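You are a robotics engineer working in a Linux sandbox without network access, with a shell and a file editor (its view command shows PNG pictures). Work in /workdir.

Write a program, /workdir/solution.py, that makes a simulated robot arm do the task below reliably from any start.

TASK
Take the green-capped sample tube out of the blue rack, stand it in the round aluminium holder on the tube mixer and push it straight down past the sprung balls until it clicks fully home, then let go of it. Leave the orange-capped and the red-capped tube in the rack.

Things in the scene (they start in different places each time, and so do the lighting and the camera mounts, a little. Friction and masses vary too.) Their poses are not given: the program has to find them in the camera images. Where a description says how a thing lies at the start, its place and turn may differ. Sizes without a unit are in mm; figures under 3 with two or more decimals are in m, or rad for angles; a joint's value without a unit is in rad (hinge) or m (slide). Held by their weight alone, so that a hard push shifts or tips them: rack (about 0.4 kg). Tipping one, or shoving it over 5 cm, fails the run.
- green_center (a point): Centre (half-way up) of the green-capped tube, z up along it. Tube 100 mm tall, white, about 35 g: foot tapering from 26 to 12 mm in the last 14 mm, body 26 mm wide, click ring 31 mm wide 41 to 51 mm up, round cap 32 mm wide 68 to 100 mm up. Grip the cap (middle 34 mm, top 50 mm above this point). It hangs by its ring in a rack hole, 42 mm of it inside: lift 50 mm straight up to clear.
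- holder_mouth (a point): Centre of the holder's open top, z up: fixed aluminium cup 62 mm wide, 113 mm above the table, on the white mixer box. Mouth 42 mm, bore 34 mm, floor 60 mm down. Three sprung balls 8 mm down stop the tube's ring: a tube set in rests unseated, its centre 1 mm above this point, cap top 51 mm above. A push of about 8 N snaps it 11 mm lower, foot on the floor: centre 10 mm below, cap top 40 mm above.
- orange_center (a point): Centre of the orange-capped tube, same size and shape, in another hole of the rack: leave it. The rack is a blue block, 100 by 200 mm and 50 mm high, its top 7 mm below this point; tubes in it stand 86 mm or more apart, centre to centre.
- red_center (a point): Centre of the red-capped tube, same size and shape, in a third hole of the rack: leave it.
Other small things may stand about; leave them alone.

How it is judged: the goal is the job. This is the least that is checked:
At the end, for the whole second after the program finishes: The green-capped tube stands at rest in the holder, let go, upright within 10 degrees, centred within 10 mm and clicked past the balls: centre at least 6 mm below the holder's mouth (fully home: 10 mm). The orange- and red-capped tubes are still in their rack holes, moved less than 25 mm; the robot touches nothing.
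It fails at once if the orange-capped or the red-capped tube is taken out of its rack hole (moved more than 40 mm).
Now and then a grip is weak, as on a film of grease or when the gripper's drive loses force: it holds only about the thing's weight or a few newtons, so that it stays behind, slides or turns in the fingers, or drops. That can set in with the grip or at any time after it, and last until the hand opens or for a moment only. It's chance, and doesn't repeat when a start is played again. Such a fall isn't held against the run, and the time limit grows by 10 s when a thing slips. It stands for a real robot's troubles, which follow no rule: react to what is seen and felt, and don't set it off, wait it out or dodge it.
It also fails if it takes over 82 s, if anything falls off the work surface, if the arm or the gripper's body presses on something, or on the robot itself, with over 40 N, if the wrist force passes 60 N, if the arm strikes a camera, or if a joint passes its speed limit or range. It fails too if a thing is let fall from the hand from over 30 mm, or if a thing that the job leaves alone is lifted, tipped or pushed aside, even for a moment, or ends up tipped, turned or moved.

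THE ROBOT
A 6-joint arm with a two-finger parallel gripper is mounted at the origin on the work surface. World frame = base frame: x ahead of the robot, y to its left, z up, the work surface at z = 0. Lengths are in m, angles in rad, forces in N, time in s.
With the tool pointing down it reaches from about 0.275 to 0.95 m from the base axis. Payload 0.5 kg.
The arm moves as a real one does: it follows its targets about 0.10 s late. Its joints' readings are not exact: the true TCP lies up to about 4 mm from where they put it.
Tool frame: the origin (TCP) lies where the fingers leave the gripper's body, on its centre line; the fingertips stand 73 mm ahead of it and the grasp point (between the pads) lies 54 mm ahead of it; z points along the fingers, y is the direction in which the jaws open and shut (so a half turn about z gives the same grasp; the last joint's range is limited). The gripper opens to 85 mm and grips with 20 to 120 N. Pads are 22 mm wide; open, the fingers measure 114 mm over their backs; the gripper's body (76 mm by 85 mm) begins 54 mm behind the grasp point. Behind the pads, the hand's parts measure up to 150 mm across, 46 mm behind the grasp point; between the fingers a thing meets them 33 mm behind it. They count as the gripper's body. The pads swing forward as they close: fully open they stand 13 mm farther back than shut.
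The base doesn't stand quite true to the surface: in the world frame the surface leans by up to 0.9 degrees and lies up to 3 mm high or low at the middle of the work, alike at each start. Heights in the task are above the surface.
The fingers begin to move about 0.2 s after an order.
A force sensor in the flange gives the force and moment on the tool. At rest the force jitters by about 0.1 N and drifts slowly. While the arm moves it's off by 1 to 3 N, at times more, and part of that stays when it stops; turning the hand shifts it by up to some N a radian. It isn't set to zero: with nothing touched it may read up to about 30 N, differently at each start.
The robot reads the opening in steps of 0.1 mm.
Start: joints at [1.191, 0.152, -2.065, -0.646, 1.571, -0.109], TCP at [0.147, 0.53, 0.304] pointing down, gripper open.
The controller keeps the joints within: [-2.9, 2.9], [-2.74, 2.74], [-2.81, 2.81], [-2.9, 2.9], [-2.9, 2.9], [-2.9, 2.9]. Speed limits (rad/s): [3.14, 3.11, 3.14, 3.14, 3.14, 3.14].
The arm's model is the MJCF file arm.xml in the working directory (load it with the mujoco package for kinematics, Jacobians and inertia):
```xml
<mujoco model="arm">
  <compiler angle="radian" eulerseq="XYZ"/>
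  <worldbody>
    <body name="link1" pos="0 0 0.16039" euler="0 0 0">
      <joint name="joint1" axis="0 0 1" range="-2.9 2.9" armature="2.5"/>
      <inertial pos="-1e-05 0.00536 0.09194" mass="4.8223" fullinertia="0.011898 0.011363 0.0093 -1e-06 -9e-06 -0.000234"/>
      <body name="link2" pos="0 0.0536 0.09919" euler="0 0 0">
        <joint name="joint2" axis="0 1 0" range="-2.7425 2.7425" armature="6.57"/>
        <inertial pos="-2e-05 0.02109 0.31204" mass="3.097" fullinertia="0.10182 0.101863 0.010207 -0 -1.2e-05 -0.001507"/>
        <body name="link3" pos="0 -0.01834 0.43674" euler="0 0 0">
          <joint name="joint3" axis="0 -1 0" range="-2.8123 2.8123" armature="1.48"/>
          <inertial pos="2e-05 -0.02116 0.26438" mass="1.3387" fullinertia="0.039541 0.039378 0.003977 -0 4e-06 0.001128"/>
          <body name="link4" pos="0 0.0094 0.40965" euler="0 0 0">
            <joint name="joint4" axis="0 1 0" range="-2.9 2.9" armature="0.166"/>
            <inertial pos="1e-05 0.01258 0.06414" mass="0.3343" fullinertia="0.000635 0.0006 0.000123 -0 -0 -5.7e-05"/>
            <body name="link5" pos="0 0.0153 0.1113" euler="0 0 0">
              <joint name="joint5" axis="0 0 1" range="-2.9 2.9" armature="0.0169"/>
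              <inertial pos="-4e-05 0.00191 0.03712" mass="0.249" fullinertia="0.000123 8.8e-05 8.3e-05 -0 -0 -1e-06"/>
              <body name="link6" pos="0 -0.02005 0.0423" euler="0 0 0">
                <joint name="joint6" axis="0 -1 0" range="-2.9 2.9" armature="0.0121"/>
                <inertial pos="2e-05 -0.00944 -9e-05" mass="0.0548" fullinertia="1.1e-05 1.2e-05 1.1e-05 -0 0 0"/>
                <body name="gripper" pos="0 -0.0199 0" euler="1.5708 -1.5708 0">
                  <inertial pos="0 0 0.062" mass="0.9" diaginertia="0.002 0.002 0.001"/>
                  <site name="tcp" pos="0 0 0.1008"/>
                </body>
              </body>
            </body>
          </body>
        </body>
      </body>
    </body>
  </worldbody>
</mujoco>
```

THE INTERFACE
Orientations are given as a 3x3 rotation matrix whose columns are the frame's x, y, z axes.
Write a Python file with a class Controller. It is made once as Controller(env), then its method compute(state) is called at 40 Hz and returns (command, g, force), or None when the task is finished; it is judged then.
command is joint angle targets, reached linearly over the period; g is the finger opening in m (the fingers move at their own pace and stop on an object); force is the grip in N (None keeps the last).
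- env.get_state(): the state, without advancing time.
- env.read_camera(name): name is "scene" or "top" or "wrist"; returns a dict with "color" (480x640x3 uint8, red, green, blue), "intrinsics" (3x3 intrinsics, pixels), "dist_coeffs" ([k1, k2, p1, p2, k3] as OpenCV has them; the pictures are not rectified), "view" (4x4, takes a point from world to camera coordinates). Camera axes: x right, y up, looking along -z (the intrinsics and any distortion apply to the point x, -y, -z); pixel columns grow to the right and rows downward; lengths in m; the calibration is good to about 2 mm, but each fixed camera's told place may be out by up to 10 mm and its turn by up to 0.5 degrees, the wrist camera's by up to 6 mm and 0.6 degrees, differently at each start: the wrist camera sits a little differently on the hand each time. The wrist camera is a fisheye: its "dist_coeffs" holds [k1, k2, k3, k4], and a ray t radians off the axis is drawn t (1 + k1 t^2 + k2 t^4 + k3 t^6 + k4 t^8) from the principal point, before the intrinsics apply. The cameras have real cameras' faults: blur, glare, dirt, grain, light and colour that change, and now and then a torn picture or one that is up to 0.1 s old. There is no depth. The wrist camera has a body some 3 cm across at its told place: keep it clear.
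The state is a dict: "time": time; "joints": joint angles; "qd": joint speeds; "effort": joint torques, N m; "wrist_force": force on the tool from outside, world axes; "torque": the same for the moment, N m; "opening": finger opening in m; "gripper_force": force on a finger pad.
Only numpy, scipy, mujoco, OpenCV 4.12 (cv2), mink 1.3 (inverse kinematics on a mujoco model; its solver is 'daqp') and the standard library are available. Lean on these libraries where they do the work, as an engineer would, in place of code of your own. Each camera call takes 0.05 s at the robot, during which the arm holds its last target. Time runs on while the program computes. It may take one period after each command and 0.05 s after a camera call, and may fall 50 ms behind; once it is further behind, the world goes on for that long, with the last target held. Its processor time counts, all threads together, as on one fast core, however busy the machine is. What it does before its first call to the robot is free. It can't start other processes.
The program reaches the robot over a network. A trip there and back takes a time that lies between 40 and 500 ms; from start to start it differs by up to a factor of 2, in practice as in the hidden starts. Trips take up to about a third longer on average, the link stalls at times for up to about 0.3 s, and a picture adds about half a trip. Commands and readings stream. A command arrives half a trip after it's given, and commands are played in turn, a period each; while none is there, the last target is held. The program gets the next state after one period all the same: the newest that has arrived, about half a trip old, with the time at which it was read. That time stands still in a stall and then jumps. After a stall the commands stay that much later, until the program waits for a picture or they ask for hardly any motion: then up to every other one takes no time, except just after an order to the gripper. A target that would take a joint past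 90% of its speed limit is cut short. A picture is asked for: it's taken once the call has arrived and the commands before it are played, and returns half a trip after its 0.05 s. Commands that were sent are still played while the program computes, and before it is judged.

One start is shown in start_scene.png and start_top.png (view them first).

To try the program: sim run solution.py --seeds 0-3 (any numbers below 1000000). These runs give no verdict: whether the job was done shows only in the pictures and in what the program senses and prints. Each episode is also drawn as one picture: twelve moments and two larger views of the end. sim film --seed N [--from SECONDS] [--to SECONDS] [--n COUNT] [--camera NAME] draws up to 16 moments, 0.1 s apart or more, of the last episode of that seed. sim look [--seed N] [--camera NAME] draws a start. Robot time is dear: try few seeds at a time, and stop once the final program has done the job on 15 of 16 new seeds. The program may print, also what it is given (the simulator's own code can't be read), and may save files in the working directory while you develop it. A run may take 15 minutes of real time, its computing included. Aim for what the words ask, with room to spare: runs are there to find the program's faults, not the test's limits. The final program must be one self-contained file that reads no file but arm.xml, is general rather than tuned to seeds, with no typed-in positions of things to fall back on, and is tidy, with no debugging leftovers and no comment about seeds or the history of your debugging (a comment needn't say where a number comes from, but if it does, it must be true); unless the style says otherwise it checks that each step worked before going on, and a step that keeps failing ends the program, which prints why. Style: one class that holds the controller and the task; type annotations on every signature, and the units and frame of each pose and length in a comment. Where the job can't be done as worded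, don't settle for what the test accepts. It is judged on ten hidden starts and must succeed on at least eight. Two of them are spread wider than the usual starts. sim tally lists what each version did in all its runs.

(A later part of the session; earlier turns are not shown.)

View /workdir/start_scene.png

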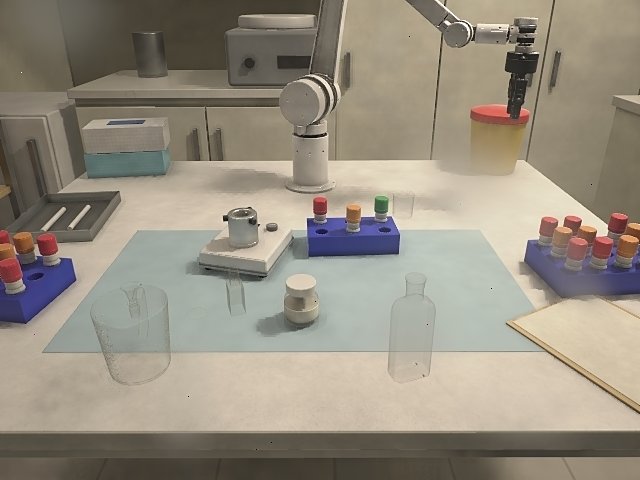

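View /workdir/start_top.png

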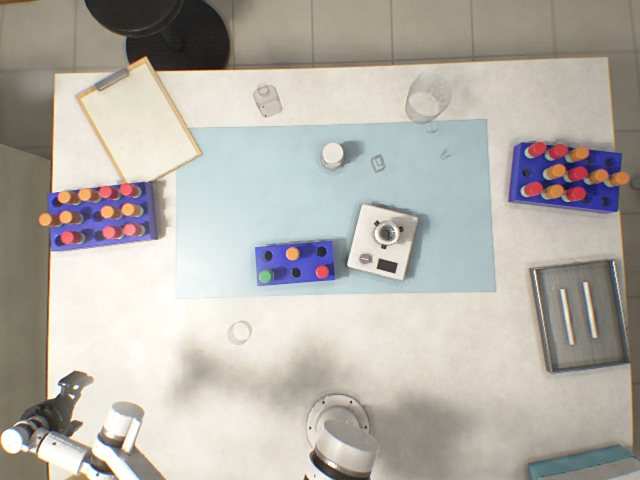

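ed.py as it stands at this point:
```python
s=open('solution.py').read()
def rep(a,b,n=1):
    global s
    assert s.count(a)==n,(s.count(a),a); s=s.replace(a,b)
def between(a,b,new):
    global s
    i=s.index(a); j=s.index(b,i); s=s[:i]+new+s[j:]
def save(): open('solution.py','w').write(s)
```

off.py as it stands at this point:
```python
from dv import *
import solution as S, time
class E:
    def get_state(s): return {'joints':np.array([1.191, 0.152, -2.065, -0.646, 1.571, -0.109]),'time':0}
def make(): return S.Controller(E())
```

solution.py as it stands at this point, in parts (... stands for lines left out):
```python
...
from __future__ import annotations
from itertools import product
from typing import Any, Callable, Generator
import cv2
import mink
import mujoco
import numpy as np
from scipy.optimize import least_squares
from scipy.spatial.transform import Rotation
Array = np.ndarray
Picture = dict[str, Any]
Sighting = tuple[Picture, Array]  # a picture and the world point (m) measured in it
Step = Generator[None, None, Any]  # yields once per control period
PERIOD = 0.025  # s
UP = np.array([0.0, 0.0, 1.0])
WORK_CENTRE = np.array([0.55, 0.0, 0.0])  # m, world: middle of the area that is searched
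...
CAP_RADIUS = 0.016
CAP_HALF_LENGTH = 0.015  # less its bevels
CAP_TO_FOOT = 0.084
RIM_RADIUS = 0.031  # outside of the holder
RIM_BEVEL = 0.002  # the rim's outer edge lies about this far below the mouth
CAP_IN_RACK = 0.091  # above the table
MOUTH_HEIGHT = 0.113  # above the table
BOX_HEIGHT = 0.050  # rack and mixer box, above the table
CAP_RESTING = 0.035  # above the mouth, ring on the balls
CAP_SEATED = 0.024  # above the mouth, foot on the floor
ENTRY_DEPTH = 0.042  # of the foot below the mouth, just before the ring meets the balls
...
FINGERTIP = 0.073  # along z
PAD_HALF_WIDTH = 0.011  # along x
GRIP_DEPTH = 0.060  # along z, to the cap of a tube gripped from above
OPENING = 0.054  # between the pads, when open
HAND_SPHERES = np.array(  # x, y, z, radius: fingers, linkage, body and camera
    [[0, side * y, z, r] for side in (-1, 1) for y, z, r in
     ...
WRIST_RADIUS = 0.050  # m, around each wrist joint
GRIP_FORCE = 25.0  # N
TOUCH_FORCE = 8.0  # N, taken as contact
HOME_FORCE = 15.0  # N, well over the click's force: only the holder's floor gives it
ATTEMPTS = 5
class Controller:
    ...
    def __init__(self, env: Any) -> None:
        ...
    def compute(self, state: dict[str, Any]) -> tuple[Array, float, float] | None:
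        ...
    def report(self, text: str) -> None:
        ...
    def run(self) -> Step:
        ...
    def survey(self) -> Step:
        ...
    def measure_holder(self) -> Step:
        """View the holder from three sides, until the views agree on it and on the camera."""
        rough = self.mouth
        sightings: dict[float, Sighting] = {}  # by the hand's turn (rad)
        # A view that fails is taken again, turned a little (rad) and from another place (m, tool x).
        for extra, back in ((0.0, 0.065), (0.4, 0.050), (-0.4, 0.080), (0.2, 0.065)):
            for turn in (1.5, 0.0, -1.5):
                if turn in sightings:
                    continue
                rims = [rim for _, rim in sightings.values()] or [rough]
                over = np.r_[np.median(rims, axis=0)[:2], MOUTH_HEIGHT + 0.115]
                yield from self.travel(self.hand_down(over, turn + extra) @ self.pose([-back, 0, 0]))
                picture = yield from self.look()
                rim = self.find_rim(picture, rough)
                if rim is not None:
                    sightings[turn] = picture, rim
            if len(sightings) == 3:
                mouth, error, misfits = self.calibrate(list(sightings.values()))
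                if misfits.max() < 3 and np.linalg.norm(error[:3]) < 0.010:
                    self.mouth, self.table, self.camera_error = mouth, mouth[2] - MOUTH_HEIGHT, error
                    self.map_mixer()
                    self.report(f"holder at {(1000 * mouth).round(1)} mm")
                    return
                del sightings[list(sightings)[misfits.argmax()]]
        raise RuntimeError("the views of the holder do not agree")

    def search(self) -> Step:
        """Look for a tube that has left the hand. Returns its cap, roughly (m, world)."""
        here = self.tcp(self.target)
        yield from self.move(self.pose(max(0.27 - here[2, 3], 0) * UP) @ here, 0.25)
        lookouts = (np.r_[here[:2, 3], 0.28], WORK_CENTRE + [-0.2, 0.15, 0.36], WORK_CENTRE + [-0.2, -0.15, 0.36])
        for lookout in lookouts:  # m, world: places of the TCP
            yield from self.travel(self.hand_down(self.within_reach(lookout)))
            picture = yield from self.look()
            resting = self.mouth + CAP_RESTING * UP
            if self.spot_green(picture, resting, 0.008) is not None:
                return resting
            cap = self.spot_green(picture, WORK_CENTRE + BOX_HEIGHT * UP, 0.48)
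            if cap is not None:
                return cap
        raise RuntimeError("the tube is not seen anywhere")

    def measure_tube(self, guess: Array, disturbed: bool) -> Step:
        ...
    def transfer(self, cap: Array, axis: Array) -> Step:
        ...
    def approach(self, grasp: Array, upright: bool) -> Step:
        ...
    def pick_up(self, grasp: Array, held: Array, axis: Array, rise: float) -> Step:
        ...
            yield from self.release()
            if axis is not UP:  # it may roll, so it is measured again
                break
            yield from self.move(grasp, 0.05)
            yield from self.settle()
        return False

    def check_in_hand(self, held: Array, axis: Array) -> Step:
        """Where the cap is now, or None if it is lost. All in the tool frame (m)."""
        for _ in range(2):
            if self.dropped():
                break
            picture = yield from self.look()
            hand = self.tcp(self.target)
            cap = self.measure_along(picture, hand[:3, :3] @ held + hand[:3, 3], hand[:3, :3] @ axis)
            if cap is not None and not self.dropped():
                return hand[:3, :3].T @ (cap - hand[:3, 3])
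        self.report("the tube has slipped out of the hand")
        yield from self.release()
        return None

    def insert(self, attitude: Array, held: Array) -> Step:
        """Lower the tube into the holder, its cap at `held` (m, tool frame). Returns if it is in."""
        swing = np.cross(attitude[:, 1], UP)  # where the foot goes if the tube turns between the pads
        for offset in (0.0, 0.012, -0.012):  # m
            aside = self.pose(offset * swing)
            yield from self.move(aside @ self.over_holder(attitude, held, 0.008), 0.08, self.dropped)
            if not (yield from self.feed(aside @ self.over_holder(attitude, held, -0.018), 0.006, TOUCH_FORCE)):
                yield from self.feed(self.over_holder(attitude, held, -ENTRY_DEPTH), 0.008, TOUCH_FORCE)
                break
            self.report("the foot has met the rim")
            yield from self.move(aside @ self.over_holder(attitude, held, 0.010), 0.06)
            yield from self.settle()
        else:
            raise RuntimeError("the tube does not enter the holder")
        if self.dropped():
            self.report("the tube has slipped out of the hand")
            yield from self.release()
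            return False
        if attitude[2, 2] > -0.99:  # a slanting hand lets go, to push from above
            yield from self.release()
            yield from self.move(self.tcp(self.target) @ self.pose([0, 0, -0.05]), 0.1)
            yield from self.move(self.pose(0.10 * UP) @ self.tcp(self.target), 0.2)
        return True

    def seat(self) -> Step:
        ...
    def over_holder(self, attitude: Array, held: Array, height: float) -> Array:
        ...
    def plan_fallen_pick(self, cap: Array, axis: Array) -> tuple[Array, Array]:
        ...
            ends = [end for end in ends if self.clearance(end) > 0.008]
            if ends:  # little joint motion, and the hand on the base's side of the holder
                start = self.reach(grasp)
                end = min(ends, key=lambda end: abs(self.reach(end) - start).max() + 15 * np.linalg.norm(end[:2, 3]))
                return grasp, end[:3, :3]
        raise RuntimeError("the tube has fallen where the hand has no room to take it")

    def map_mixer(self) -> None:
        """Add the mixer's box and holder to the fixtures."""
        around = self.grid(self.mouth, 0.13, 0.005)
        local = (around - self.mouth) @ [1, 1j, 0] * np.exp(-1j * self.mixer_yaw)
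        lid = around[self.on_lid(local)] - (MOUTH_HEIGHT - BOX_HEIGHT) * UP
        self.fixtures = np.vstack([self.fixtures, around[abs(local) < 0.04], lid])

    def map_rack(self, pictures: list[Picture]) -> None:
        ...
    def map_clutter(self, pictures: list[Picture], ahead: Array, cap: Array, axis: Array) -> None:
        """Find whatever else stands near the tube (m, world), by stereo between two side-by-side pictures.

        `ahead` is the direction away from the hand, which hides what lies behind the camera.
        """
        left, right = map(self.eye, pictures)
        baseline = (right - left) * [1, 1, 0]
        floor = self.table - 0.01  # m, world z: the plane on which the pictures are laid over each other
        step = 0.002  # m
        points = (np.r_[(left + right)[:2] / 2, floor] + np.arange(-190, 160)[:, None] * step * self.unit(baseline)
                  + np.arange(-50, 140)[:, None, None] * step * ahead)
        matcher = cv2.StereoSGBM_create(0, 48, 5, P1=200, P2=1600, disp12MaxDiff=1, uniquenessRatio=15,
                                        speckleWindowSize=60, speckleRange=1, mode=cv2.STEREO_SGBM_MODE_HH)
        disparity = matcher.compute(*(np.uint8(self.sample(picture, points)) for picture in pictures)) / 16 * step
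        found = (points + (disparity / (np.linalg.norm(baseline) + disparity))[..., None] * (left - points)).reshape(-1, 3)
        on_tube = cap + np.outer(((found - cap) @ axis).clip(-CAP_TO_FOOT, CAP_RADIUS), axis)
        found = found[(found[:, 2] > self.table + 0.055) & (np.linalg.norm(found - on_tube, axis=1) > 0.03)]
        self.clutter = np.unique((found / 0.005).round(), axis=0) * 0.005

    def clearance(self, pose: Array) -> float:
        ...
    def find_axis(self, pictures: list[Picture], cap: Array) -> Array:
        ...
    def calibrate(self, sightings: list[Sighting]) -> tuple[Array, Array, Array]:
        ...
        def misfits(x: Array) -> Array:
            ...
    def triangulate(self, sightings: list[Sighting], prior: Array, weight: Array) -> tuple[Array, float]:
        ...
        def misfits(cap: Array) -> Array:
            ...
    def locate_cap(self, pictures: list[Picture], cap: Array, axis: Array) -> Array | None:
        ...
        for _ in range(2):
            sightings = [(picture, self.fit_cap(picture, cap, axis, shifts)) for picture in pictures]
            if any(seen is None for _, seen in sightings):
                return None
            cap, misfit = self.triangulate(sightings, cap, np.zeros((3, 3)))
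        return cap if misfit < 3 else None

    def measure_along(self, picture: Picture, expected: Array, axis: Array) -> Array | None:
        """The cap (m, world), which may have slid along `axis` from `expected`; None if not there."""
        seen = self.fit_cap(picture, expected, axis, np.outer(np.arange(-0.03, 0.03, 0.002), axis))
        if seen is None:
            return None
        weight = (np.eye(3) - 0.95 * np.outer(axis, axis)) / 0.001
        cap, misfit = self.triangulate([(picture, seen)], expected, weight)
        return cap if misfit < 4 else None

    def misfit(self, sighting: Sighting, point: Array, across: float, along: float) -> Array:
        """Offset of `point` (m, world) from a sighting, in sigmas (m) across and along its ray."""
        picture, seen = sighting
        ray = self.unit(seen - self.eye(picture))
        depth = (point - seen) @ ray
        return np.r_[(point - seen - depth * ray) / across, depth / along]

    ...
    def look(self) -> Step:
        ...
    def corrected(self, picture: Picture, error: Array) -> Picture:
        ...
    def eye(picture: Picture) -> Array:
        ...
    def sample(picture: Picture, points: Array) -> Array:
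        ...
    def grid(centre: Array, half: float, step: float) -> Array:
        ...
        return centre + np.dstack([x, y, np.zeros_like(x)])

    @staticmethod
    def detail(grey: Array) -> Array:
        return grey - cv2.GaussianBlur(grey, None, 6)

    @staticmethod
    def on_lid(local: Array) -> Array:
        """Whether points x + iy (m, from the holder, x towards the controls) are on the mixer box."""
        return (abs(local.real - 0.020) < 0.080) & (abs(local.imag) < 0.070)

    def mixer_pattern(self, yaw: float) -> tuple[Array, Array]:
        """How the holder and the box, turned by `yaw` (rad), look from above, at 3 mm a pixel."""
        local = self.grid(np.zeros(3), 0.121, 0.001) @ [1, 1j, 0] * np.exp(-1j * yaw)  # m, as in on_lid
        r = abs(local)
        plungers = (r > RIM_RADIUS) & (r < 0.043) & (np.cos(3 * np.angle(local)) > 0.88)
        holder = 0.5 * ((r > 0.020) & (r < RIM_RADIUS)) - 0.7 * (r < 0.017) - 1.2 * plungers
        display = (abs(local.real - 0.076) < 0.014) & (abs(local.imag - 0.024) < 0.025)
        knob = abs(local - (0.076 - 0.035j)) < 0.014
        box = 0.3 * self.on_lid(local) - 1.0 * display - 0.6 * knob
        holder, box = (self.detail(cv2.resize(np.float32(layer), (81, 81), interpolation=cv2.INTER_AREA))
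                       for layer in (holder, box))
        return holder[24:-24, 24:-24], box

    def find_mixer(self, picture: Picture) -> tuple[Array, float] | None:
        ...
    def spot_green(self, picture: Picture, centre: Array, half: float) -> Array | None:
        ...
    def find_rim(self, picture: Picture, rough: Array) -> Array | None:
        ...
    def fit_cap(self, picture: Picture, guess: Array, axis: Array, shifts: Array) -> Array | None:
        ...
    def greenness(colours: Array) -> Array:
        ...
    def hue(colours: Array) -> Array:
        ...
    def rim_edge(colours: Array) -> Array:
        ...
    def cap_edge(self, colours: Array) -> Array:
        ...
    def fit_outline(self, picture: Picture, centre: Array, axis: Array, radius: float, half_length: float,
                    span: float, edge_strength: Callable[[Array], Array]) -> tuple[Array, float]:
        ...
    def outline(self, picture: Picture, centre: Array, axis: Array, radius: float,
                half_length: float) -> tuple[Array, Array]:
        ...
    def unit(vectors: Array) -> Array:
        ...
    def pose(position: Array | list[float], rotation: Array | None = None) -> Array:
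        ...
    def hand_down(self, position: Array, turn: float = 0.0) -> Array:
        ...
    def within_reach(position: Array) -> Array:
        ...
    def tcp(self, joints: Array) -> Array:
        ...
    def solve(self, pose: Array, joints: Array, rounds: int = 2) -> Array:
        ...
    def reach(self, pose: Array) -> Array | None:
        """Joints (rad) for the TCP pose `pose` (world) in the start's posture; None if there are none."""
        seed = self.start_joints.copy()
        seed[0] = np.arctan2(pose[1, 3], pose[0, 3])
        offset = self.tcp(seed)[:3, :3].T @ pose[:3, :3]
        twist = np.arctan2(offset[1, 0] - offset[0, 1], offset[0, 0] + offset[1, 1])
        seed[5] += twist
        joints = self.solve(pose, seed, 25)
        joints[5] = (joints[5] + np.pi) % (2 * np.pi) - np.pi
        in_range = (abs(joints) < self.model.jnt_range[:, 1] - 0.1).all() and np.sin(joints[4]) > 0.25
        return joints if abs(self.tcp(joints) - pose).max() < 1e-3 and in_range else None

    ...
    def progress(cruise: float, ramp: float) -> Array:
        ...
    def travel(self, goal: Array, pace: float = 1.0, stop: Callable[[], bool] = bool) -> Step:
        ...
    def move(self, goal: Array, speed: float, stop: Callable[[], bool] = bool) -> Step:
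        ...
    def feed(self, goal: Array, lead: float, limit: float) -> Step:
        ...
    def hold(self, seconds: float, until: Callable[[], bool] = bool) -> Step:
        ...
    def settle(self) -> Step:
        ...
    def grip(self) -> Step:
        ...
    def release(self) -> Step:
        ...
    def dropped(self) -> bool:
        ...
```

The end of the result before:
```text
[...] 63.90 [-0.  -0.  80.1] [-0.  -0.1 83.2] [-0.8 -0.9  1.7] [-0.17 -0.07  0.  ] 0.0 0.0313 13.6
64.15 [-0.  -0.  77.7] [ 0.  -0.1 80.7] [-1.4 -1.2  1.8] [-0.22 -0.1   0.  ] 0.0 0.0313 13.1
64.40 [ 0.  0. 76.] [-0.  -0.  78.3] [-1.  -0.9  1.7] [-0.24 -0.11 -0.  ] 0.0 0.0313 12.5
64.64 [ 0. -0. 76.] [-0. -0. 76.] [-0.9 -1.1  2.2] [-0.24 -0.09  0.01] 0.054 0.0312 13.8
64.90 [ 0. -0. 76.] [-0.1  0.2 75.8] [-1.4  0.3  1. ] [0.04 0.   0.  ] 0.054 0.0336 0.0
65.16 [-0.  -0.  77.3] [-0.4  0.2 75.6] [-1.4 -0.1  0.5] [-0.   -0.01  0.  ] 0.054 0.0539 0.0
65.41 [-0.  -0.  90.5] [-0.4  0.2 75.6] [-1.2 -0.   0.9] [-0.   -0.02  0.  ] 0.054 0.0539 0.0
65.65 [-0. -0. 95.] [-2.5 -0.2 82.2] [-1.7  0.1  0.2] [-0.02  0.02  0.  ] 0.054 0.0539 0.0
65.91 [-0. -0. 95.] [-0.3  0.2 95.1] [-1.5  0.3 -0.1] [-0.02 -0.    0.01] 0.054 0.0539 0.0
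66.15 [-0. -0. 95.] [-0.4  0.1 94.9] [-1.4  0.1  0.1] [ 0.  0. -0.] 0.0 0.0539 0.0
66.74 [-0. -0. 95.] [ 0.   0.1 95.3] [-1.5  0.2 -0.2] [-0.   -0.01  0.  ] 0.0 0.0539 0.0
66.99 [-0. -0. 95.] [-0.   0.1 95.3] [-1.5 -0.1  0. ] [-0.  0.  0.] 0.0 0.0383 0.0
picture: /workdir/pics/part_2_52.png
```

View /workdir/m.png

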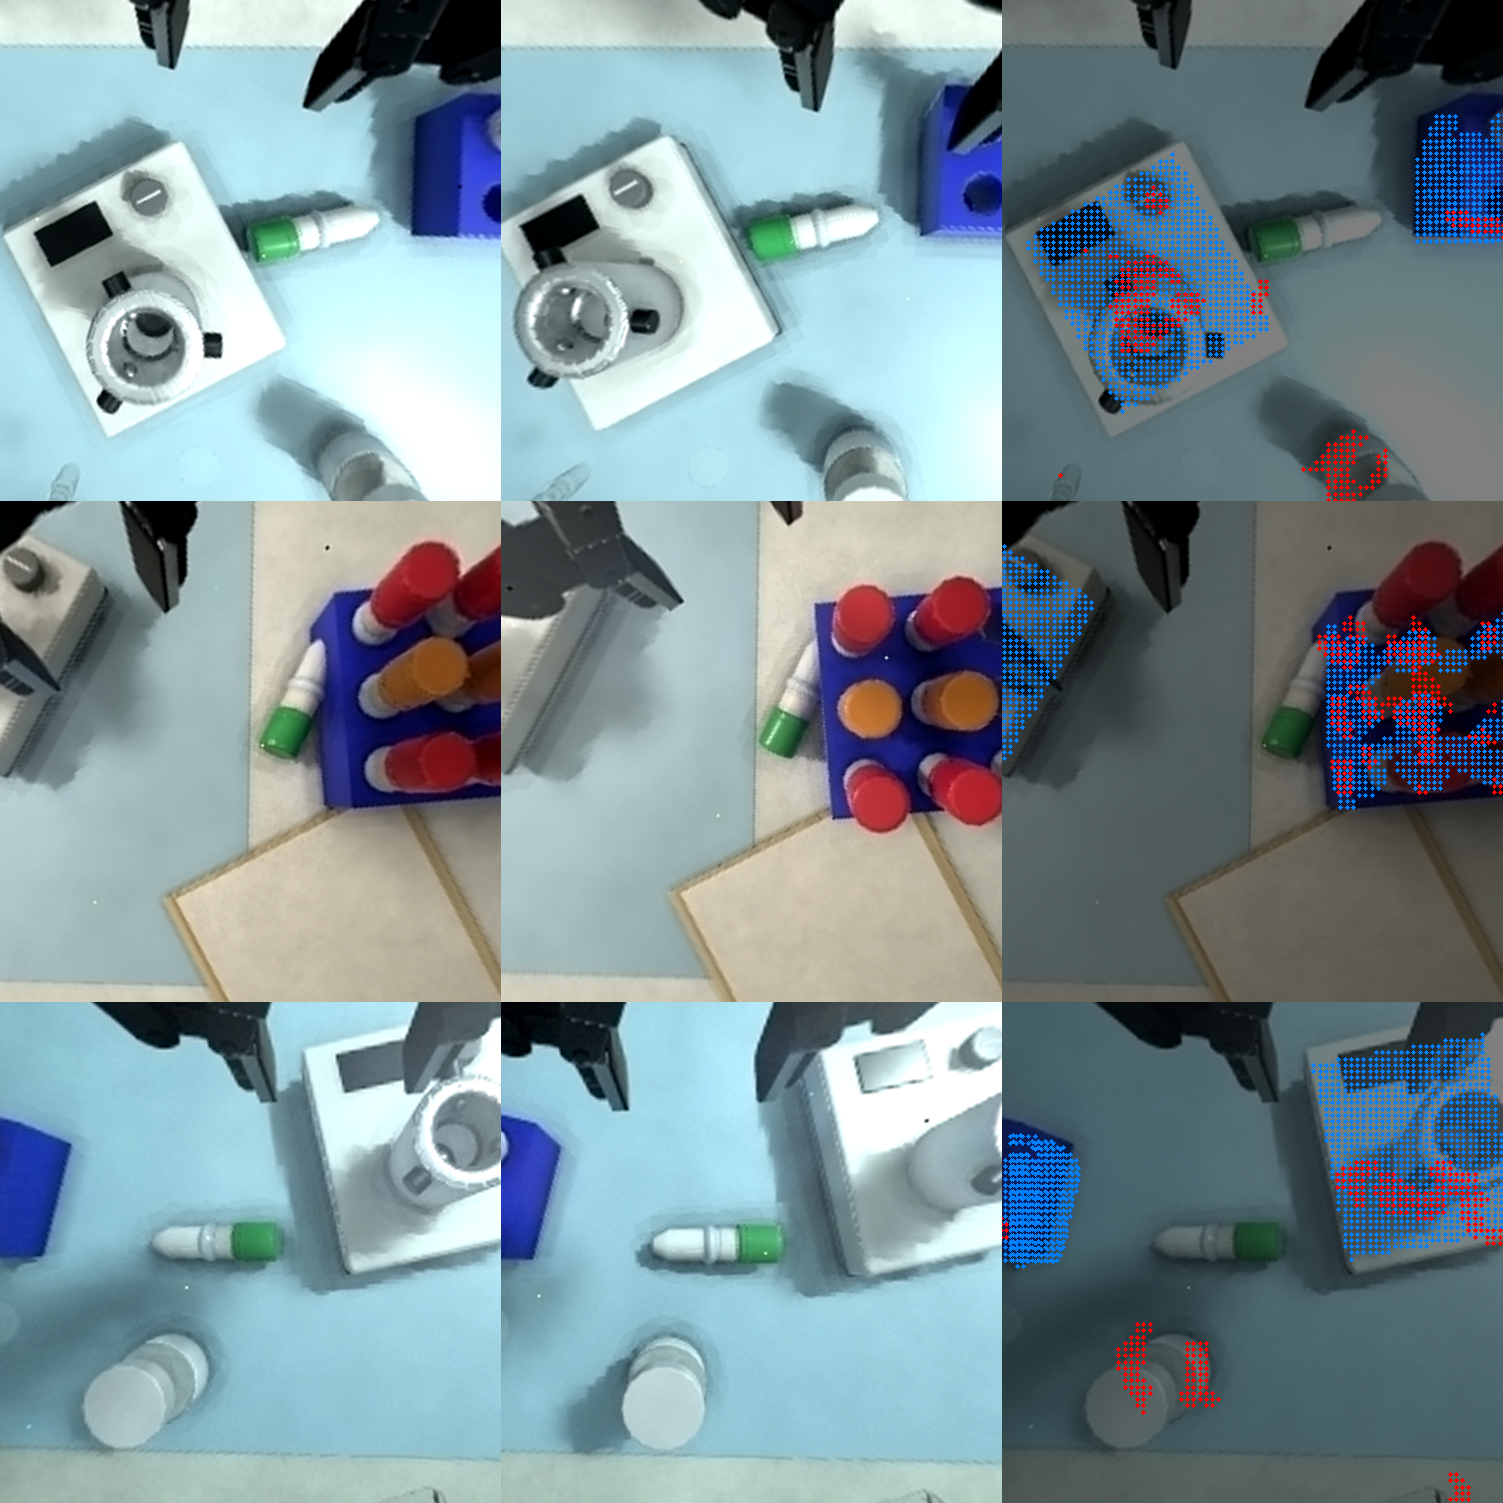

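```bash
cd /workdir; python - <<'E'
from ed import *
between("    def check_in_hand(","    def insert(",'''    def check_in_hand(self, held: Array, axis: Array) -> Step:
        """Where the cap that was at `held` is now, or None if it is lost. All in the tool frame (m)."""
        hand = self.tcp(self.target)
        rotation, position = hand[:3, :3], hand[:3, 3]
        cap = None if self.dropped() else (yield from self.look_along(rotation @ held + position, rotation @ axis))
        if (yield from self.lost()):
            return None
        return held if cap is None else rotation.T @ (cap - position)

    def lost(self) -> Step:
        """Returns whether the tube has left the fingers, and opens them if so."""
        if not self.dropped():
            return False
        self.report("the tube has slipped out of the hand")
        yield from self.release()
        return True

''')
rep('''        if self.dropped():
            self.report("the tube has slipped out of the hand")
            yield from self.release()
            return False
        if attitude''','''        if (yield from self.lost()):
            return False
        if attitude''')
rep('''            picture = yield from self.look()
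            cap = self.measure_along(picture, self.mouth + CAP_SEATED * UP, UP)
''','''            cap = yield from self.look_along(self.mouth + CAP_SEATED * UP, UP)
''')
between("    def measure_along(","    def misfit(",'''    def look_along(self, expected: Array, axis: Array) -> Step:
        """Returns the cap (m, world), which may be off `expected` along `axis`; None if not seen."""
        weight = (np.eye(3) - 0.95 * np.outer(axis, axis)) / 0.001
        for _ in range(2):
            picture = yield from self.look()
            seen = self.fit_cap(picture, expected, axis, np.outer(np.arange(-0.03, 0.03, 0.002), axis))
            if seen is not None:
                cap, misfit = self.triangulate([(picture, seen)], expected, weight)
                if misfit < 4:
                    return cap
        return None

''')
rep('''        found = found[(found[:, 2] > self.table + 0.055) & (np.linalg.norm(found - on_tube, axis=1) > 0.03)]
''','''        known = (np.linalg.norm(found - on_tube, axis=1) < 0.03) | self.on_lid(self.from_mixer(found), 0.015)
        found = found[(found[:, 2] > self.table + 0.055) & ~known]
''')
rep("        local = (around - self.mouth) @ [1, 1j, 0] * np.exp(-1j * self.mixer_yaw)\n","        local = self.from_mixer(around)\n")
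rep('''    def map_mixer(self)''','''    def from_mixer(self, points: Array) -> Array:
        """World points (m) as x + iy in the mixer's frame: from the holder, x towards the controls."""
        return (points - self.mouth) @ [1, 1j, 0] * np.exp(-1j * self.mixer_yaw)

    def map_mixer(self)''')
between("    def on_lid(","    def mixer_pattern",'''    def on_lid(local: Array, margin: float = 0.0) -> Array:
        """Whether points x + iy (m, mixer's frame) are within `margin` (m) of the mixer box."""
        return (abs(local.real - 0.020) < 0.080 + margin) & (abs(local.imag) < 0.070 + margin)

''')
rep("# m, as in on_lid","# m, mixer's frame")
rep("self.model.jnt_range[:, 1] - 0.1)","self.model.jnt_range[:, 1] - 0.05)")
rep('''                over = np.r_[np.median(rims, axis=0)[:2], MOUTH_HEIGHT + 0.115]
                yield from self.travel(self.hand_down(over, turn + extra) @ self.pose([-back, 0, 0]))
''','''                over = self.hand_down(np.r_[np.median(rims, axis=0)[:2], MOUTH_HEIGHT + 0.115], turn + extra)
                yield from self.travel(self.pose(self.within_reach(over[:3, 3] - back * over[:3, 0]), over[:3, :3]))
''')
save()
E
awk 'length>120{print FILENAME": "FNR": "length}' solution.py; wc -l solution.py; sed -n 1,420p solution.py
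python - <<'E'
from off import *
c=make()
for f in sorted(glob.glob('d/r_*'))[-8:]:
    p,l,v=pickle.load(open(f,'rb'))
    for q in p:
        if q['name']=='wrist' and c.eye(q)[2]>0.345 and q['view'][2,2]>0.9 and q['state']['opening']>0.05: print(c.eye(q),c.find_mixer(q),v['mouth'])
p,l,v=pickle.load(open('d/r_761247_5440.pkl','rb'))
for k in ('mouth','table','fixtures','clutter','mixer_yaw'): setattr(c,k,v[k])
c.clutter=c.clutter[~c.on_lid(c.from_mixer(c.clutter),0.015)]
g,a=c.plan_fallen_pick(np.array([.4949,-.14,.0168]),c.unit(np.array([.23,-.97,0]))); print(g,c.clearance(g))
E
```

```text
solution.py: 391: 124
solution.py: 407: 123
solution.py: 431: 126
solution.py: 437: 127
solution.py: 466: 121
solution.py: 612: 125
812 solution.py
"""Move the green-capped tube from the rack into the mixer's holder and click it home.

The top camera finds things roughly. The wrist camera measures them, after views of the
holder from several sides have shown how it really sits on the hand. Contact moves are made
by feel. A tube that slips is found again and taken from wherever it has come to rest.

Units are m, rad, N and s. Points, directions and 4x4 poses are in the world frame unless a
comment says otherwise. "Cap" as a point is the centre of the green cap, and a tube's "axis"
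is the unit vector from its foot to its cap.
"""
from __future__ import annotations

from itertools import product
from typing import Any, Callable, Generator

import cv2
import mink
import mujoco
import numpy as np
from scipy.optimize import least_squares
from scipy.spatial.transform import Rotation

Array = np.ndarray
Picture = dict[str, Any]
Sighting = tuple[Picture, Array]  # a picture and the world point (m) measured in it
Step = Generator[None, None, Any]  # yields once per control period

PERIOD = 0.025  # s
UP = np.array([0.0, 0.0, 1.0])
WORK_CENTRE = np.array([0.55, 0.0, 0.0])  # m, world: middle of the area that is searched

# The things, m.
CAP_RADIUS = 0.016
CAP_HALF_LENGTH = 0.015  # less its bevels
CAP_TO_FOOT = 0.084
RIM_RADIUS = 0.031  # outside of the holder
RIM_BEVEL = 0.002  # the rim's outer edge lies about this far below the mouth
CAP_IN_RACK = 0.091  # above the table
MOUTH_HEIGHT = 0.113  # above the table
BOX_HEIGHT = 0.050  # rack and mixer box, above the table
CAP_RESTING = 0.035  # above the mouth, ring on the balls
CAP_SEATED = 0.024  # above the mouth, foot on the floor
ENTRY_DEPTH = 0.042  # of the foot below the mouth, just before the ring meets the balls

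# The hand, m in the tool frame.
FINGERTIP = 0.073  # along z
PAD_HALF_WIDTH = 0.011  # along x
GRIP_DEPTH = 0.060  # along z, to the cap of a tube gripped from above
OPENING = 0.054  # between the pads, when open
HAND_SPHERES = np.array(  # x, y, z, radius: fingers, linkage, body and camera
    [[0, side * y, z, r] for side in (-1, 1) for y, z, r in
     ((0.033, 0.063, 0.009), (0.036, 0.042, 0.013), (0.045, 0.015, 0.024), (0.040, -0.010, 0.026))]
    + [[0, 0, -0.030, 0.045], [0, 0, -0.075, 0.045], [0.074, 0.008, -0.072, 0.030]])
WRIST_RADIUS = 0.050  # m, around each wrist joint

GRIP_FORCE = 25.0  # N
TOUCH_FORCE = 8.0  # N, taken as contact
HOME_FORCE = 15.0  # N, well over the click's force: only the holder's floor gives it
ATTEMPTS = 5


class Controller:
    """Runs the task as a generator, which sets the arm's and the fingers' targets."""

    def __init__(self, env: Any) -> None:
        cv2.setNumThreads(1)
        self.env = env
        self.model = mujoco.MjModel.from_xml_path("arm.xml")
        self.arm = mink.Configuration(self.model)
        self.tcp_task = mink.FrameTask("tcp", "site", position_cost=1.0, orientation_cost=0.3)
        self.mixer_patterns = [self.mixer_pattern(yaw) for yaw in np.radians(range(0, 360, 10))]
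        self.state = env.get_state()
        self.start_joints = np.array(self.state["joints"])  # rad
        self.target = self.start_joints.copy()  # rad
        self.opening = OPENING  # m
        self.camera_error = np.zeros(6)  # wrist camera's frame: shift (m), rotation vector (rad)
        self.mouth = np.full(3, np.nan)  # m, world: centre of the holder's mouth
        self.mixer_yaw = np.nan  # rad, world: from the holder towards the mixer's controls
        self.table = np.nan  # m, world z of the work surface
        self.fixtures = np.empty((0, 3))  # m, world: points on top of the mixer, the rack and its tubes
        self.clutter = np.empty((0, 3))  # m, world: points on other things near a fallen tube
        self.script = self.run()

    def compute(self, state: dict[str, Any]) -> tuple[Array, float, float] | None:
        self.state = state
        try:
            next(self.script)
        except StopIteration:
            return None
        except RuntimeError as reason:
            self.report(f"giving up: {reason}")
            return None
        return self.target, self.opening, GRIP_FORCE

    def report(self, text: str) -> None:
        print(f"[{self.state['time']:4.1f} s] {text}")

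    # ---------------------------------------------------------------- the task

    def run(self) -> Step:
        guess = yield from self.survey()
        yield from self.measure_holder()
        for attempt in range(ATTEMPTS):
            if attempt:
                guess = yield from self.search()
            in_holder = np.linalg.norm((guess - self.mouth)[:2]) < CAP_RADIUS
            if not in_holder:
                cap, axis = yield from self.measure_tube(guess, disturbed=attempt > 0)
                in_holder = yield from self.transfer(cap, axis)
            if in_holder and (yield from self.seat()):
                self.report("done: the tube is home and let go")
                return
        raise RuntimeError(f"the tube is not home after {ATTEMPTS} attempts")

    def survey(self) -> Step:
        """Find the mixer and the cap roughly. Returns the cap (m, world)."""
        mixer = cap = None
        for camera in ("top", "top", "wrist"):
            if camera == "wrist":
                yield from self.travel(self.hand_down(WORK_CENTRE + [-0.15, 0, 0.36]))
                yield from self.hold(0.5)
            picture = self.env.read_camera(camera)
            mixer = mixer or self.find_mixer(picture)
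            if cap is None:
                cap = self.spot_green(picture, WORK_CENTRE + CAP_IN_RACK * UP, 0.48)
            if mixer and cap is not None:
                self.mouth, self.mixer_yaw = mixer
                return cap
        raise RuntimeError("the green cap is not seen" if mixer else "the mixer is not seen")

    def measure_holder(self) -> Step:
        """View the holder from three sides, until the views agree on it and on the camera."""
        rough = self.mouth
        sightings: dict[float, Sighting] = {}  # by the hand's turn (rad)
        # A view that fails is taken again, turned a little (rad) and from another place (m, tool x).
        for extra, back in ((0.0, 0.065), (0.4, 0.050), (-0.4, 0.080), (0.2, 0.065)):
            for turn in (1.5, 0.0, -1.5):
                if turn in sightings:
                    continue
                rims = [rim for _, rim in sightings.values()] or [rough]
                over = self.hand_down(np.r_[np.median(rims, axis=0)[:2], MOUTH_HEIGHT + 0.115], turn + extra)
                yield from self.travel(self.pose(self.within_reach(over[:3, 3] - back * over[:3, 0]), over[:3, :3]))
                picture = yield from self.look()
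                rim = self.find_rim(picture, rough)
                if rim is not None:
                    sightings[turn] = picture, rim
            if len(sightings) == 3:
                mouth, error, misfits = self.calibrate(list(sightings.values()))
                if misfits.max() < 3 and np.linalg.norm(error[:3]) < 0.010:
                    self.mouth, self.table, self.camera_error = mouth, mouth[2] - MOUTH_HEIGHT, error
                    self.map_mixer()
                    self.report(f"holder at {(1000 * mouth).round(1)} mm")
                    return
                del sightings[list(sightings)[misfits.argmax()]]
        raise RuntimeError("the views of the holder do not agree")

    def search(self) -> Step:
        """Look for a tube that has left the hand. Returns its cap, roughly (m, world)."""
        here = self.tcp(self.target)
        yield from self.move(self.pose(max(0.27 - here[2, 3], 0) * UP) @ here, 0.25)
        lookouts = (np.r_[here[:2, 3], 0.28], WORK_CENTRE + [-0.2, 0.15, 0.36], WORK_CENTRE + [-0.2, -0.15, 0.36])
        for lookout in lookouts:  # m, world: places of the TCP
            yield from self.travel(self.hand_down(self.within_reach(lookout)))
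            picture = yield from self.look()
            resting = self.mouth + CAP_RESTING * UP
            if self.spot_green(picture, resting, 0.008) is not None:
                return resting
            cap = self.spot_green(picture, WORK_CENTRE + BOX_HEIGHT * UP, 0.48)
            if cap is not None:
                return cap
        raise RuntimeError("the tube is not seen anywhere")

    def measure_tube(self, guess: Array, disturbed: bool) -> Step:
        """Triangulate the tube near `guess` (m, world). Returns its cap (m, world) and axis."""
        for turn in (0.0, 0.7, -0.7, 0.3):  # rad
            over = self.hand_down(np.r_[guess[:2], self.table + 0.215], turn)
            behind = self.within_reach(over[:3, 3] - 0.07 * over[:3, 0])  # puts the camera overhead
            places = [behind + side * 0.06 * over[:3, 1] for side in (-1, 1)]  # m, world
            here = self.tcp(self.target)[:3, 3]
            pictures = []
            for place in sorted(places, key=lambda place: np.linalg.norm(place - here)):
                yield from self.travel(self.pose(place, over[:3, :3]))
                pictures.append((yield from self.look()))
            spots = [(picture, self.spot_green(picture, guess, 0.12)) for picture in pictures]
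            if any(spot is None for _, spot in spots):
                continue
            guess = self.triangulate(spots, guess, np.zeros((3, 3)))[0] - 0.012 * UP  # its top is greenest
            self.map_rack(pictures)
            cap, axis = self.locate_cap(pictures, guess, UP), UP
            if disturbed and cap is not None and cap[2] < self.table + CAP_IN_RACK - 0.012:
                axis = self.find_axis(pictures, cap)
                cap = self.locate_cap(pictures, cap, axis)
            if cap is None:
                continue
            # The heights (m) at which a cap can rest are known, unless the tube is propped up.
            rests = np.array([CAP_IN_RACK] if axis is UP else [CAP_RADIUS, BOX_HEIGHT + CAP_RADIUS]) + self.table
            excess = min(cap[2] - rests, key=abs)
            if axis is UP and abs(excess) > 0.012:
                continue
            if axis is UP or axis[2] == 0:
                cap[2] -= np.clip(0.6 * excess, excess - 0.003, excess + 0.003)
            if axis is not UP:
                self.map_clutter(pictures, over[:3, 0], cap, axis)
            self.report(f"cap at {(1000 * cap).round(1)} mm, axis {axis.round(2)}")
            return cap, axis
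        raise RuntimeError("the views of the tube do not agree")

    def transfer(self, cap: Array, axis: Array) -> Step:
        """Take the tube at `cap` (m, world) into the holder. Returns whether it got there."""
        upright = axis is UP
        if upright:
            grasp, attitude = self.hand_down(cap + GRIP_DEPTH * UP), self.hand_down(self.mouth)[:3, :3]
        else:
            grasp, attitude = self.plan_fallen_pick(cap, axis)
        held = grasp[:3, :3].T @ (cap - grasp[:3, 3])  # m, tool frame: the cap
        height = 0.03 if upright else 0.08  # m, of the foot over the mouth: turning the tube takes room
        rise = self.mouth[2] + height + CAP_TO_FOOT - cap[2]  # m
        if not ((yield from self.approach(grasp, upright)) and (yield from self.pick_up(grasp, held, axis, rise))):
            return False
        yield from self.travel(self.over_holder(attitude, held, height), 0.7, self.dropped)
        held = yield from self.check_in_hand(held, attitude.T @ UP)
        return held is not None and (yield from self.insert(attitude, held))

    def approach(self, grasp: Array, upright: bool) -> Step:
        """Bring the open hand to the TCP pose `grasp` (world). Returns whether it got there."""
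        if upright:
            yield from self.travel(self.pose(0.06 * UP) @ grasp)
            yield from self.move(grasp, 0.08)
        else:  # among things on the table, by feel
            yield from self.travel(self.pose(0.16 * UP) @ grasp)
            yield from self.move(self.pose(0.075 * UP) @ grasp, 0.15)
            yield from self.settle()
            if (yield from self.feed(grasp, 0.008, TOUCH_FORCE)):
                touched = self.tcp(self.target)
                if touched[2, 3] - grasp[2, 3] > 0.006:
                    self.report("something is in the hand's way")
                    return False
                yield from self.move(self.pose(0.002 * UP) @ touched, 0.02)
        yield from self.settle()
        return True

    def pick_up(self, grasp: Array, held: Array, axis: Array, rise: float) -> Step:
        """Grip at the TCP pose `grasp` (world) and lift by `rise` (m).

        Returns whether the cap has stayed at `held` (m, tool frame).
        """
        for _ in range(3):
            if not (yield from self.grip()):
                break
            yield from self.move(self.pose(0.05 * UP) @ grasp, 0.06, self.dropped)
            yield from self.move(self.pose(rise * UP) @ grasp, 0.15, self.dropped)
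            seen = yield from self.check_in_hand(held, grasp[:3, :3].T @ axis)
            if seen is None:
                break
            slide = (held - seen) @ grasp[:3, :3].T @ axis  # m, towards the foot
            if slide < 0.005:
                return True
            self.report(f"the tube has slid {1000 * slide:.0f} mm: setting it down to grip it again")
            down = self.pose(slide * axis) @ grasp
            yield from self.move(self.pose(0.055 * UP) @ down, 0.15)
            yield from self.settle()
            yield from self.feed(down, 0.008, TOUCH_FORCE)
            yield from self.release()
            if axis is not UP:  # it may roll, so it is measured again
                break
            yield from self.move(grasp, 0.05)
            yield from self.settle()
        return False

    def check_in_hand(self, held: Array, axis: Array) -> Step:
        """Where the cap that was at `held` is now, or None if it is lost. All in the tool frame (m)."""
        hand = self.tcp(self.target)
        rotation, position = hand[:3, :3], hand[:3, 3]
        cap = None if self.dropped() else (yield from self.look_along(rotation @ held + position, rotation @ axis))
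        if (yield from self.lost()):
            return None
        return held if cap is None else rotation.T @ (cap - position)

    def lost(self) -> Step:
        """Returns whether the tube has left the fingers, and opens them if so."""
        if not self.dropped():
            return False
        self.report("the tube has slipped out of the hand")
        yield from self.release()
        return True

    def insert(self, attitude: Array, held: Array) -> Step:
        """Lower the tube into the holder, its cap at `held` (m, tool frame). Returns if it is in."""
        swing = np.cross(attitude[:, 1], UP)  # where the foot goes if the tube turns between the pads
        for offset in (0.0, 0.012, -0.012):  # m
            aside = self.pose(offset * swing)
            yield from self.move(aside @ self.over_holder(attitude, held, 0.008), 0.08, self.dropped)
            if not (yield from self.feed(aside @ self.over_holder(attitude, held, -0.018), 0.006, TOUCH_FORCE)):
                yield from self.feed(self.over_holder(attitude, held, -ENTRY_DEPTH), 0.008, TOUCH_FORCE)
                break
            self.report("the foot has met the rim")
            yield from self.move(aside @ self.over_holder(attitude, held, 0.010), 0.06)
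            yield from self.settle()
        else:
            raise RuntimeError("the tube does not enter the holder")
        if (yield from self.lost()):
            return False
        if attitude[2, 2] > -0.99:  # a slanting hand lets go, to push from above
            yield from self.release()
            yield from self.move(self.tcp(self.target) @ self.pose([0, 0, -0.05]), 0.1)
            yield from self.move(self.pose(0.10 * UP) @ self.tcp(self.target), 0.2)
        return True

    def seat(self) -> Step:
        """Push the tube home, let go and draw back. Returns whether it was felt and seen to be home."""
        resting = self.hand_down(self.mouth + (CAP_RESTING + GRIP_DEPTH) * UP)
        above = self.pose(0.07 * UP) @ resting
        if self.opening:
            yield from self.travel(above)
            yield from self.move(resting, 0.08)
            yield from self.settle()
        for _ in range(3):
            if self.opening and not (yield from self.grip()):
                break
            deepest = self.hand_down(self.mouth + (FINGERTIP + 0.003) * UP)
            felt = yield from self.feed(deepest, 0.004, HOME_FORCE)
            yield from self.release()
            yield from self.move(resting, 0.06)
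            cap = yield from self.look_along(self.mouth + CAP_SEATED * UP, UP)
            if cap is None:
                break
            proud = cap[2] - self.mouth[2] - CAP_SEATED  # m
            self.report(f"pushed: floor {'felt' if felt else 'not felt'}, cap {1000 * proud:+.1f} mm from home")
            if felt and proud < 0.006:
                yield from self.move(above, 0.08)
                yield from self.settle()
                return True
        return False

    def over_holder(self, attitude: Array, held: Array, height: float) -> Array:
        """TCP pose (world) with the foot `height` (m) over the mouth, for a cap at `held` (m, tool)."""
        return self.pose(self.mouth + (height + CAP_TO_FOOT) * UP - attitude @ held, attitude)

    # ---------------------------------------------------------------- a fallen tube

    def plan_fallen_pick(self, cap: Array, axis: Array) -> tuple[Array, Array]:
        """The TCP pose that takes a fallen tube's cap, and the hand's rotation that stands it up.

        The more the hand slants towards the foot to take it, the less it slants at the holder.
        """
        jaws = self.unit(np.cross(UP, axis))
        options = []
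        # Slant (rad), the camera's side, and the pads' offsets (m) across the tube and towards its foot.
        for slant, side, aside, along in product(np.radians([45, 30, 15, 0]), (1, -1), (0, 0.007, -0.007), (0, 0.008)):
            fingers = Rotation.from_rotvec(slant * jaws).apply(-UP)
            if fingers @ axis > 0.1:  # the fingers would have to point upwards at the holder
                continue
            rotation = np.column_stack([np.cross(side * jaws, fingers), side * jaws, fingers])
            # m, along the fingers: their lowest corner stays 5 mm over what the cap lies on
            depth = FINGERTIP - (CAP_RADIUS - 0.005 - PAD_HALF_WIDTH * np.sin(slant)) / np.cos(slant)
            grasp = self.pose(cap + aside * jaws - along * axis - depth * fingers, rotation)
            room = self.clearance(grasp)
            options.append((min(room, 0.006) + 0.002 * slant - 0.1 * (abs(aside) + along), room, grasp))
        for _, room, grasp in sorted(options, key=lambda option: -option[0]):
            if room < -0.003:
                break
            held = grasp[:3, :3].T @ (cap - grasp[:3, 3])  # m, tool frame
            stand_up = Rotation.align_vectors(UP, axis)[0]
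            attitudes = [(Rotation.from_rotvec(yaw * UP) * stand_up).as_matrix() @ grasp[:3, :3]
                         for yaw in np.radians(range(0, 360, 30))]
            ends = [self.over_holder(attitude, held, -ENTRY_DEPTH) for attitude in attitudes]
            ends = [end for end in ends if self.clearance(end) > 0.008]
            if ends:  # little joint motion, and the hand on the base's side of the holder
                start = self.reach(grasp)
                end = min(ends, key=lambda end: abs(self.reach(end) - start).max() + 15 * np.linalg.norm(end[:2, 3]))
                return grasp, end[:3, :3]
        raise RuntimeError("the tube has fallen where the hand has no room to take it")

    def from_mixer(self, points: Array) -> Array:
        """World points (m) as x + iy in the mixer's frame: from the holder, x towards the controls."""
        return (points - self.mouth) @ [1, 1j, 0] * np.exp(-1j * self.mixer_yaw)

    def map_mixer(self) -> None:
        """Add the mixer's box and holder to the fixtures."""
        around = self.grid(self.mouth, 0.13, 0.005)
        local = self.from_mixer(around)
        lid = around[self.on_lid(local)] - (MOUTH_HEIGHT - BOX_HEIGHT) * UP
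        self.fixtures = np.vstack([self.fixtures, around[abs(local) < 0.04], lid])

    def map_rack(self, pictures: list[Picture]) -> None:
        """Add the blue rack and the red and orange caps to the fixtures, where all pictures show them."""
        for height, channel in ((BOX_HEIGHT, 2), (CAP_IN_RACK + CAP_RADIUS, 0)):  # m, and blue or red
            points = self.grid(np.r_[self.eye(pictures[0])[:2], self.table + height], 0.25, 0.005)
            colours = np.array([self.sample(picture, points) for picture in pictures])
            vivid = np.uint8((colours[..., channel] > 1.25 * colours[..., 1] + 15).all(0))
            self.fixtures = np.vstack([self.fixtures, points[cv2.morphologyEx(vivid, cv2.MORPH_OPEN, np.ones((2, 2))) > 0]])

    def map_clutter(self, pictures: list[Picture], ahead: Array, cap: Array, axis: Array) -> None:
        """Find whatever else stands near the tube (m, world), by stereo between two side-by-side pictures.

        `ahead` is the direction away from the hand, which hides what lies behind the camera.
        """
        left, right = map(self.eye, pictures)
        baseline = (right - left) * [1, 1, 0]
        floor = self.table - 0.01  # m, world z: the plane on which the pictures are laid over each other
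        step = 0.002  # m
        points = (np.r_[(left + right)[:2] / 2, floor] + np.arange(-190, 160)[:, None] * step * self.unit(baseline)
                  + np.arange(-50, 140)[:, None, None] * step * ahead)
        matcher = cv2.StereoSGBM_create(0, 48, 5, P1=200, P2=1600, disp12MaxDiff=1, uniquenessRatio=15,
                                        speckleWindowSize=60, speckleRange=1, mode=cv2.STEREO_SGBM_MODE_HH)
        disparity = matcher.compute(*(np.uint8(self.sample(picture, points)) for picture in pictures)) / 16 * step
        found = (points + (disparity / (np.linalg.norm(baseline) + disparity))[..., None] * (left - points)).reshape(-1, 3)
        on_tube = cap + np.outer(((found - cap) @ axis).clip(-CAP_TO_FOOT, CAP_RADIUS), axis)
        known = (np.linalg.norm(found - on_tube, axis=1) < 0.03) | self.on_lid(self.from_mixer(found), 0.015)
        found = found[(found[:, 2] > self.table + 0.055) & ~known]
        self.clutter = np.unique((found / 0.005).round(), axis=0) * 0.005

    def clearance(self, pose: Array) -> float:
        """Least gap (m) from hand and wrist to table and obstacles, at the TCP pose `pose` (world)."""
        if self.reach(pose) is None:
            return -np.inf
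        wrist = [self.arm.data.body(name).xpos for name in ("link4", "link5", "link6")]
        centres = np.vstack([HAND_SPHERES[:, :3] @ pose[:3, :3].T + pose[:3, 3], wrist])
        radii = np.r_[HAND_SPHERES[:, 3], [WRIST_RADIUS] * 3]
        gaps = centres[:, None] - np.vstack([self.fixtures, self.clutter])
[ 0.6011 -0.1756  0.3722] (array([ 0.535, -0.156,  0.113]), np.float64(3.141592653589793)) [ 0.534  -0.1532  0.1108]
[ 0.5679 -0.1738  0.372 ] (array([ 0.499, -0.141,  0.113]), np.float64(2.9670597283903604)) [ 0.4993 -0.1453  0.1136]
[0.6558 0.3551 0.3514] None [ 0.5798 -0.1991  0.1103]
[ 0.6742 -0.1661  0.3513] None [ 0.5798 -0.1991  0.1103]
[ 0.5868 -0.167   0.3511] (array([ 0.508, -0.168,  0.113]), np.float64(3.141592653589793)) [ 0.5068 -0.1669  0.1131]
[ 0.614  -0.2647  0.3515] (array([ 0.553, -0.231,  0.113]), np.float64(3.6651914291880923)) [ 0.5487 -0.2301  0.1129]
[0.6005 0.2046 0.3512] (array([0.526, 0.189, 0.113]), np.float64(2.6179938779914944)) [0.5282 0.1875 0.1118]
[0.5456 0.2253 0.3724] (array([ 0.574, -0.201,  0.113]), np.float64(3.490658503988659)) [ 0.5764 -0.2228  0.1115]
[ 0.6547 -0.1199  0.3721] (array([ 0.58 , -0.219,  0.113]), np.float64(3.490658503988659)) [ 0.5764 -0.2228  0.1115]
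[ 0.6816 -0.1239  0.3712] None [ 0.5764 -0.2228  0.1115]
[ 0.6173 -0.2097  0.3513] (array([ 0.55 , -0.231,  0.113]), np.float64(3.6651914291880923)) [ 0.5487 -0.23    0.1128]
[[-0.2307  0.973   0.      0.4931]
 [ 0.973   0.2307  0.     -0.1322]
 [ 0.     -0.     -1.      0.0788]
 [ 0.      0.      0.      1.    ]] 0.006882848002906958
```

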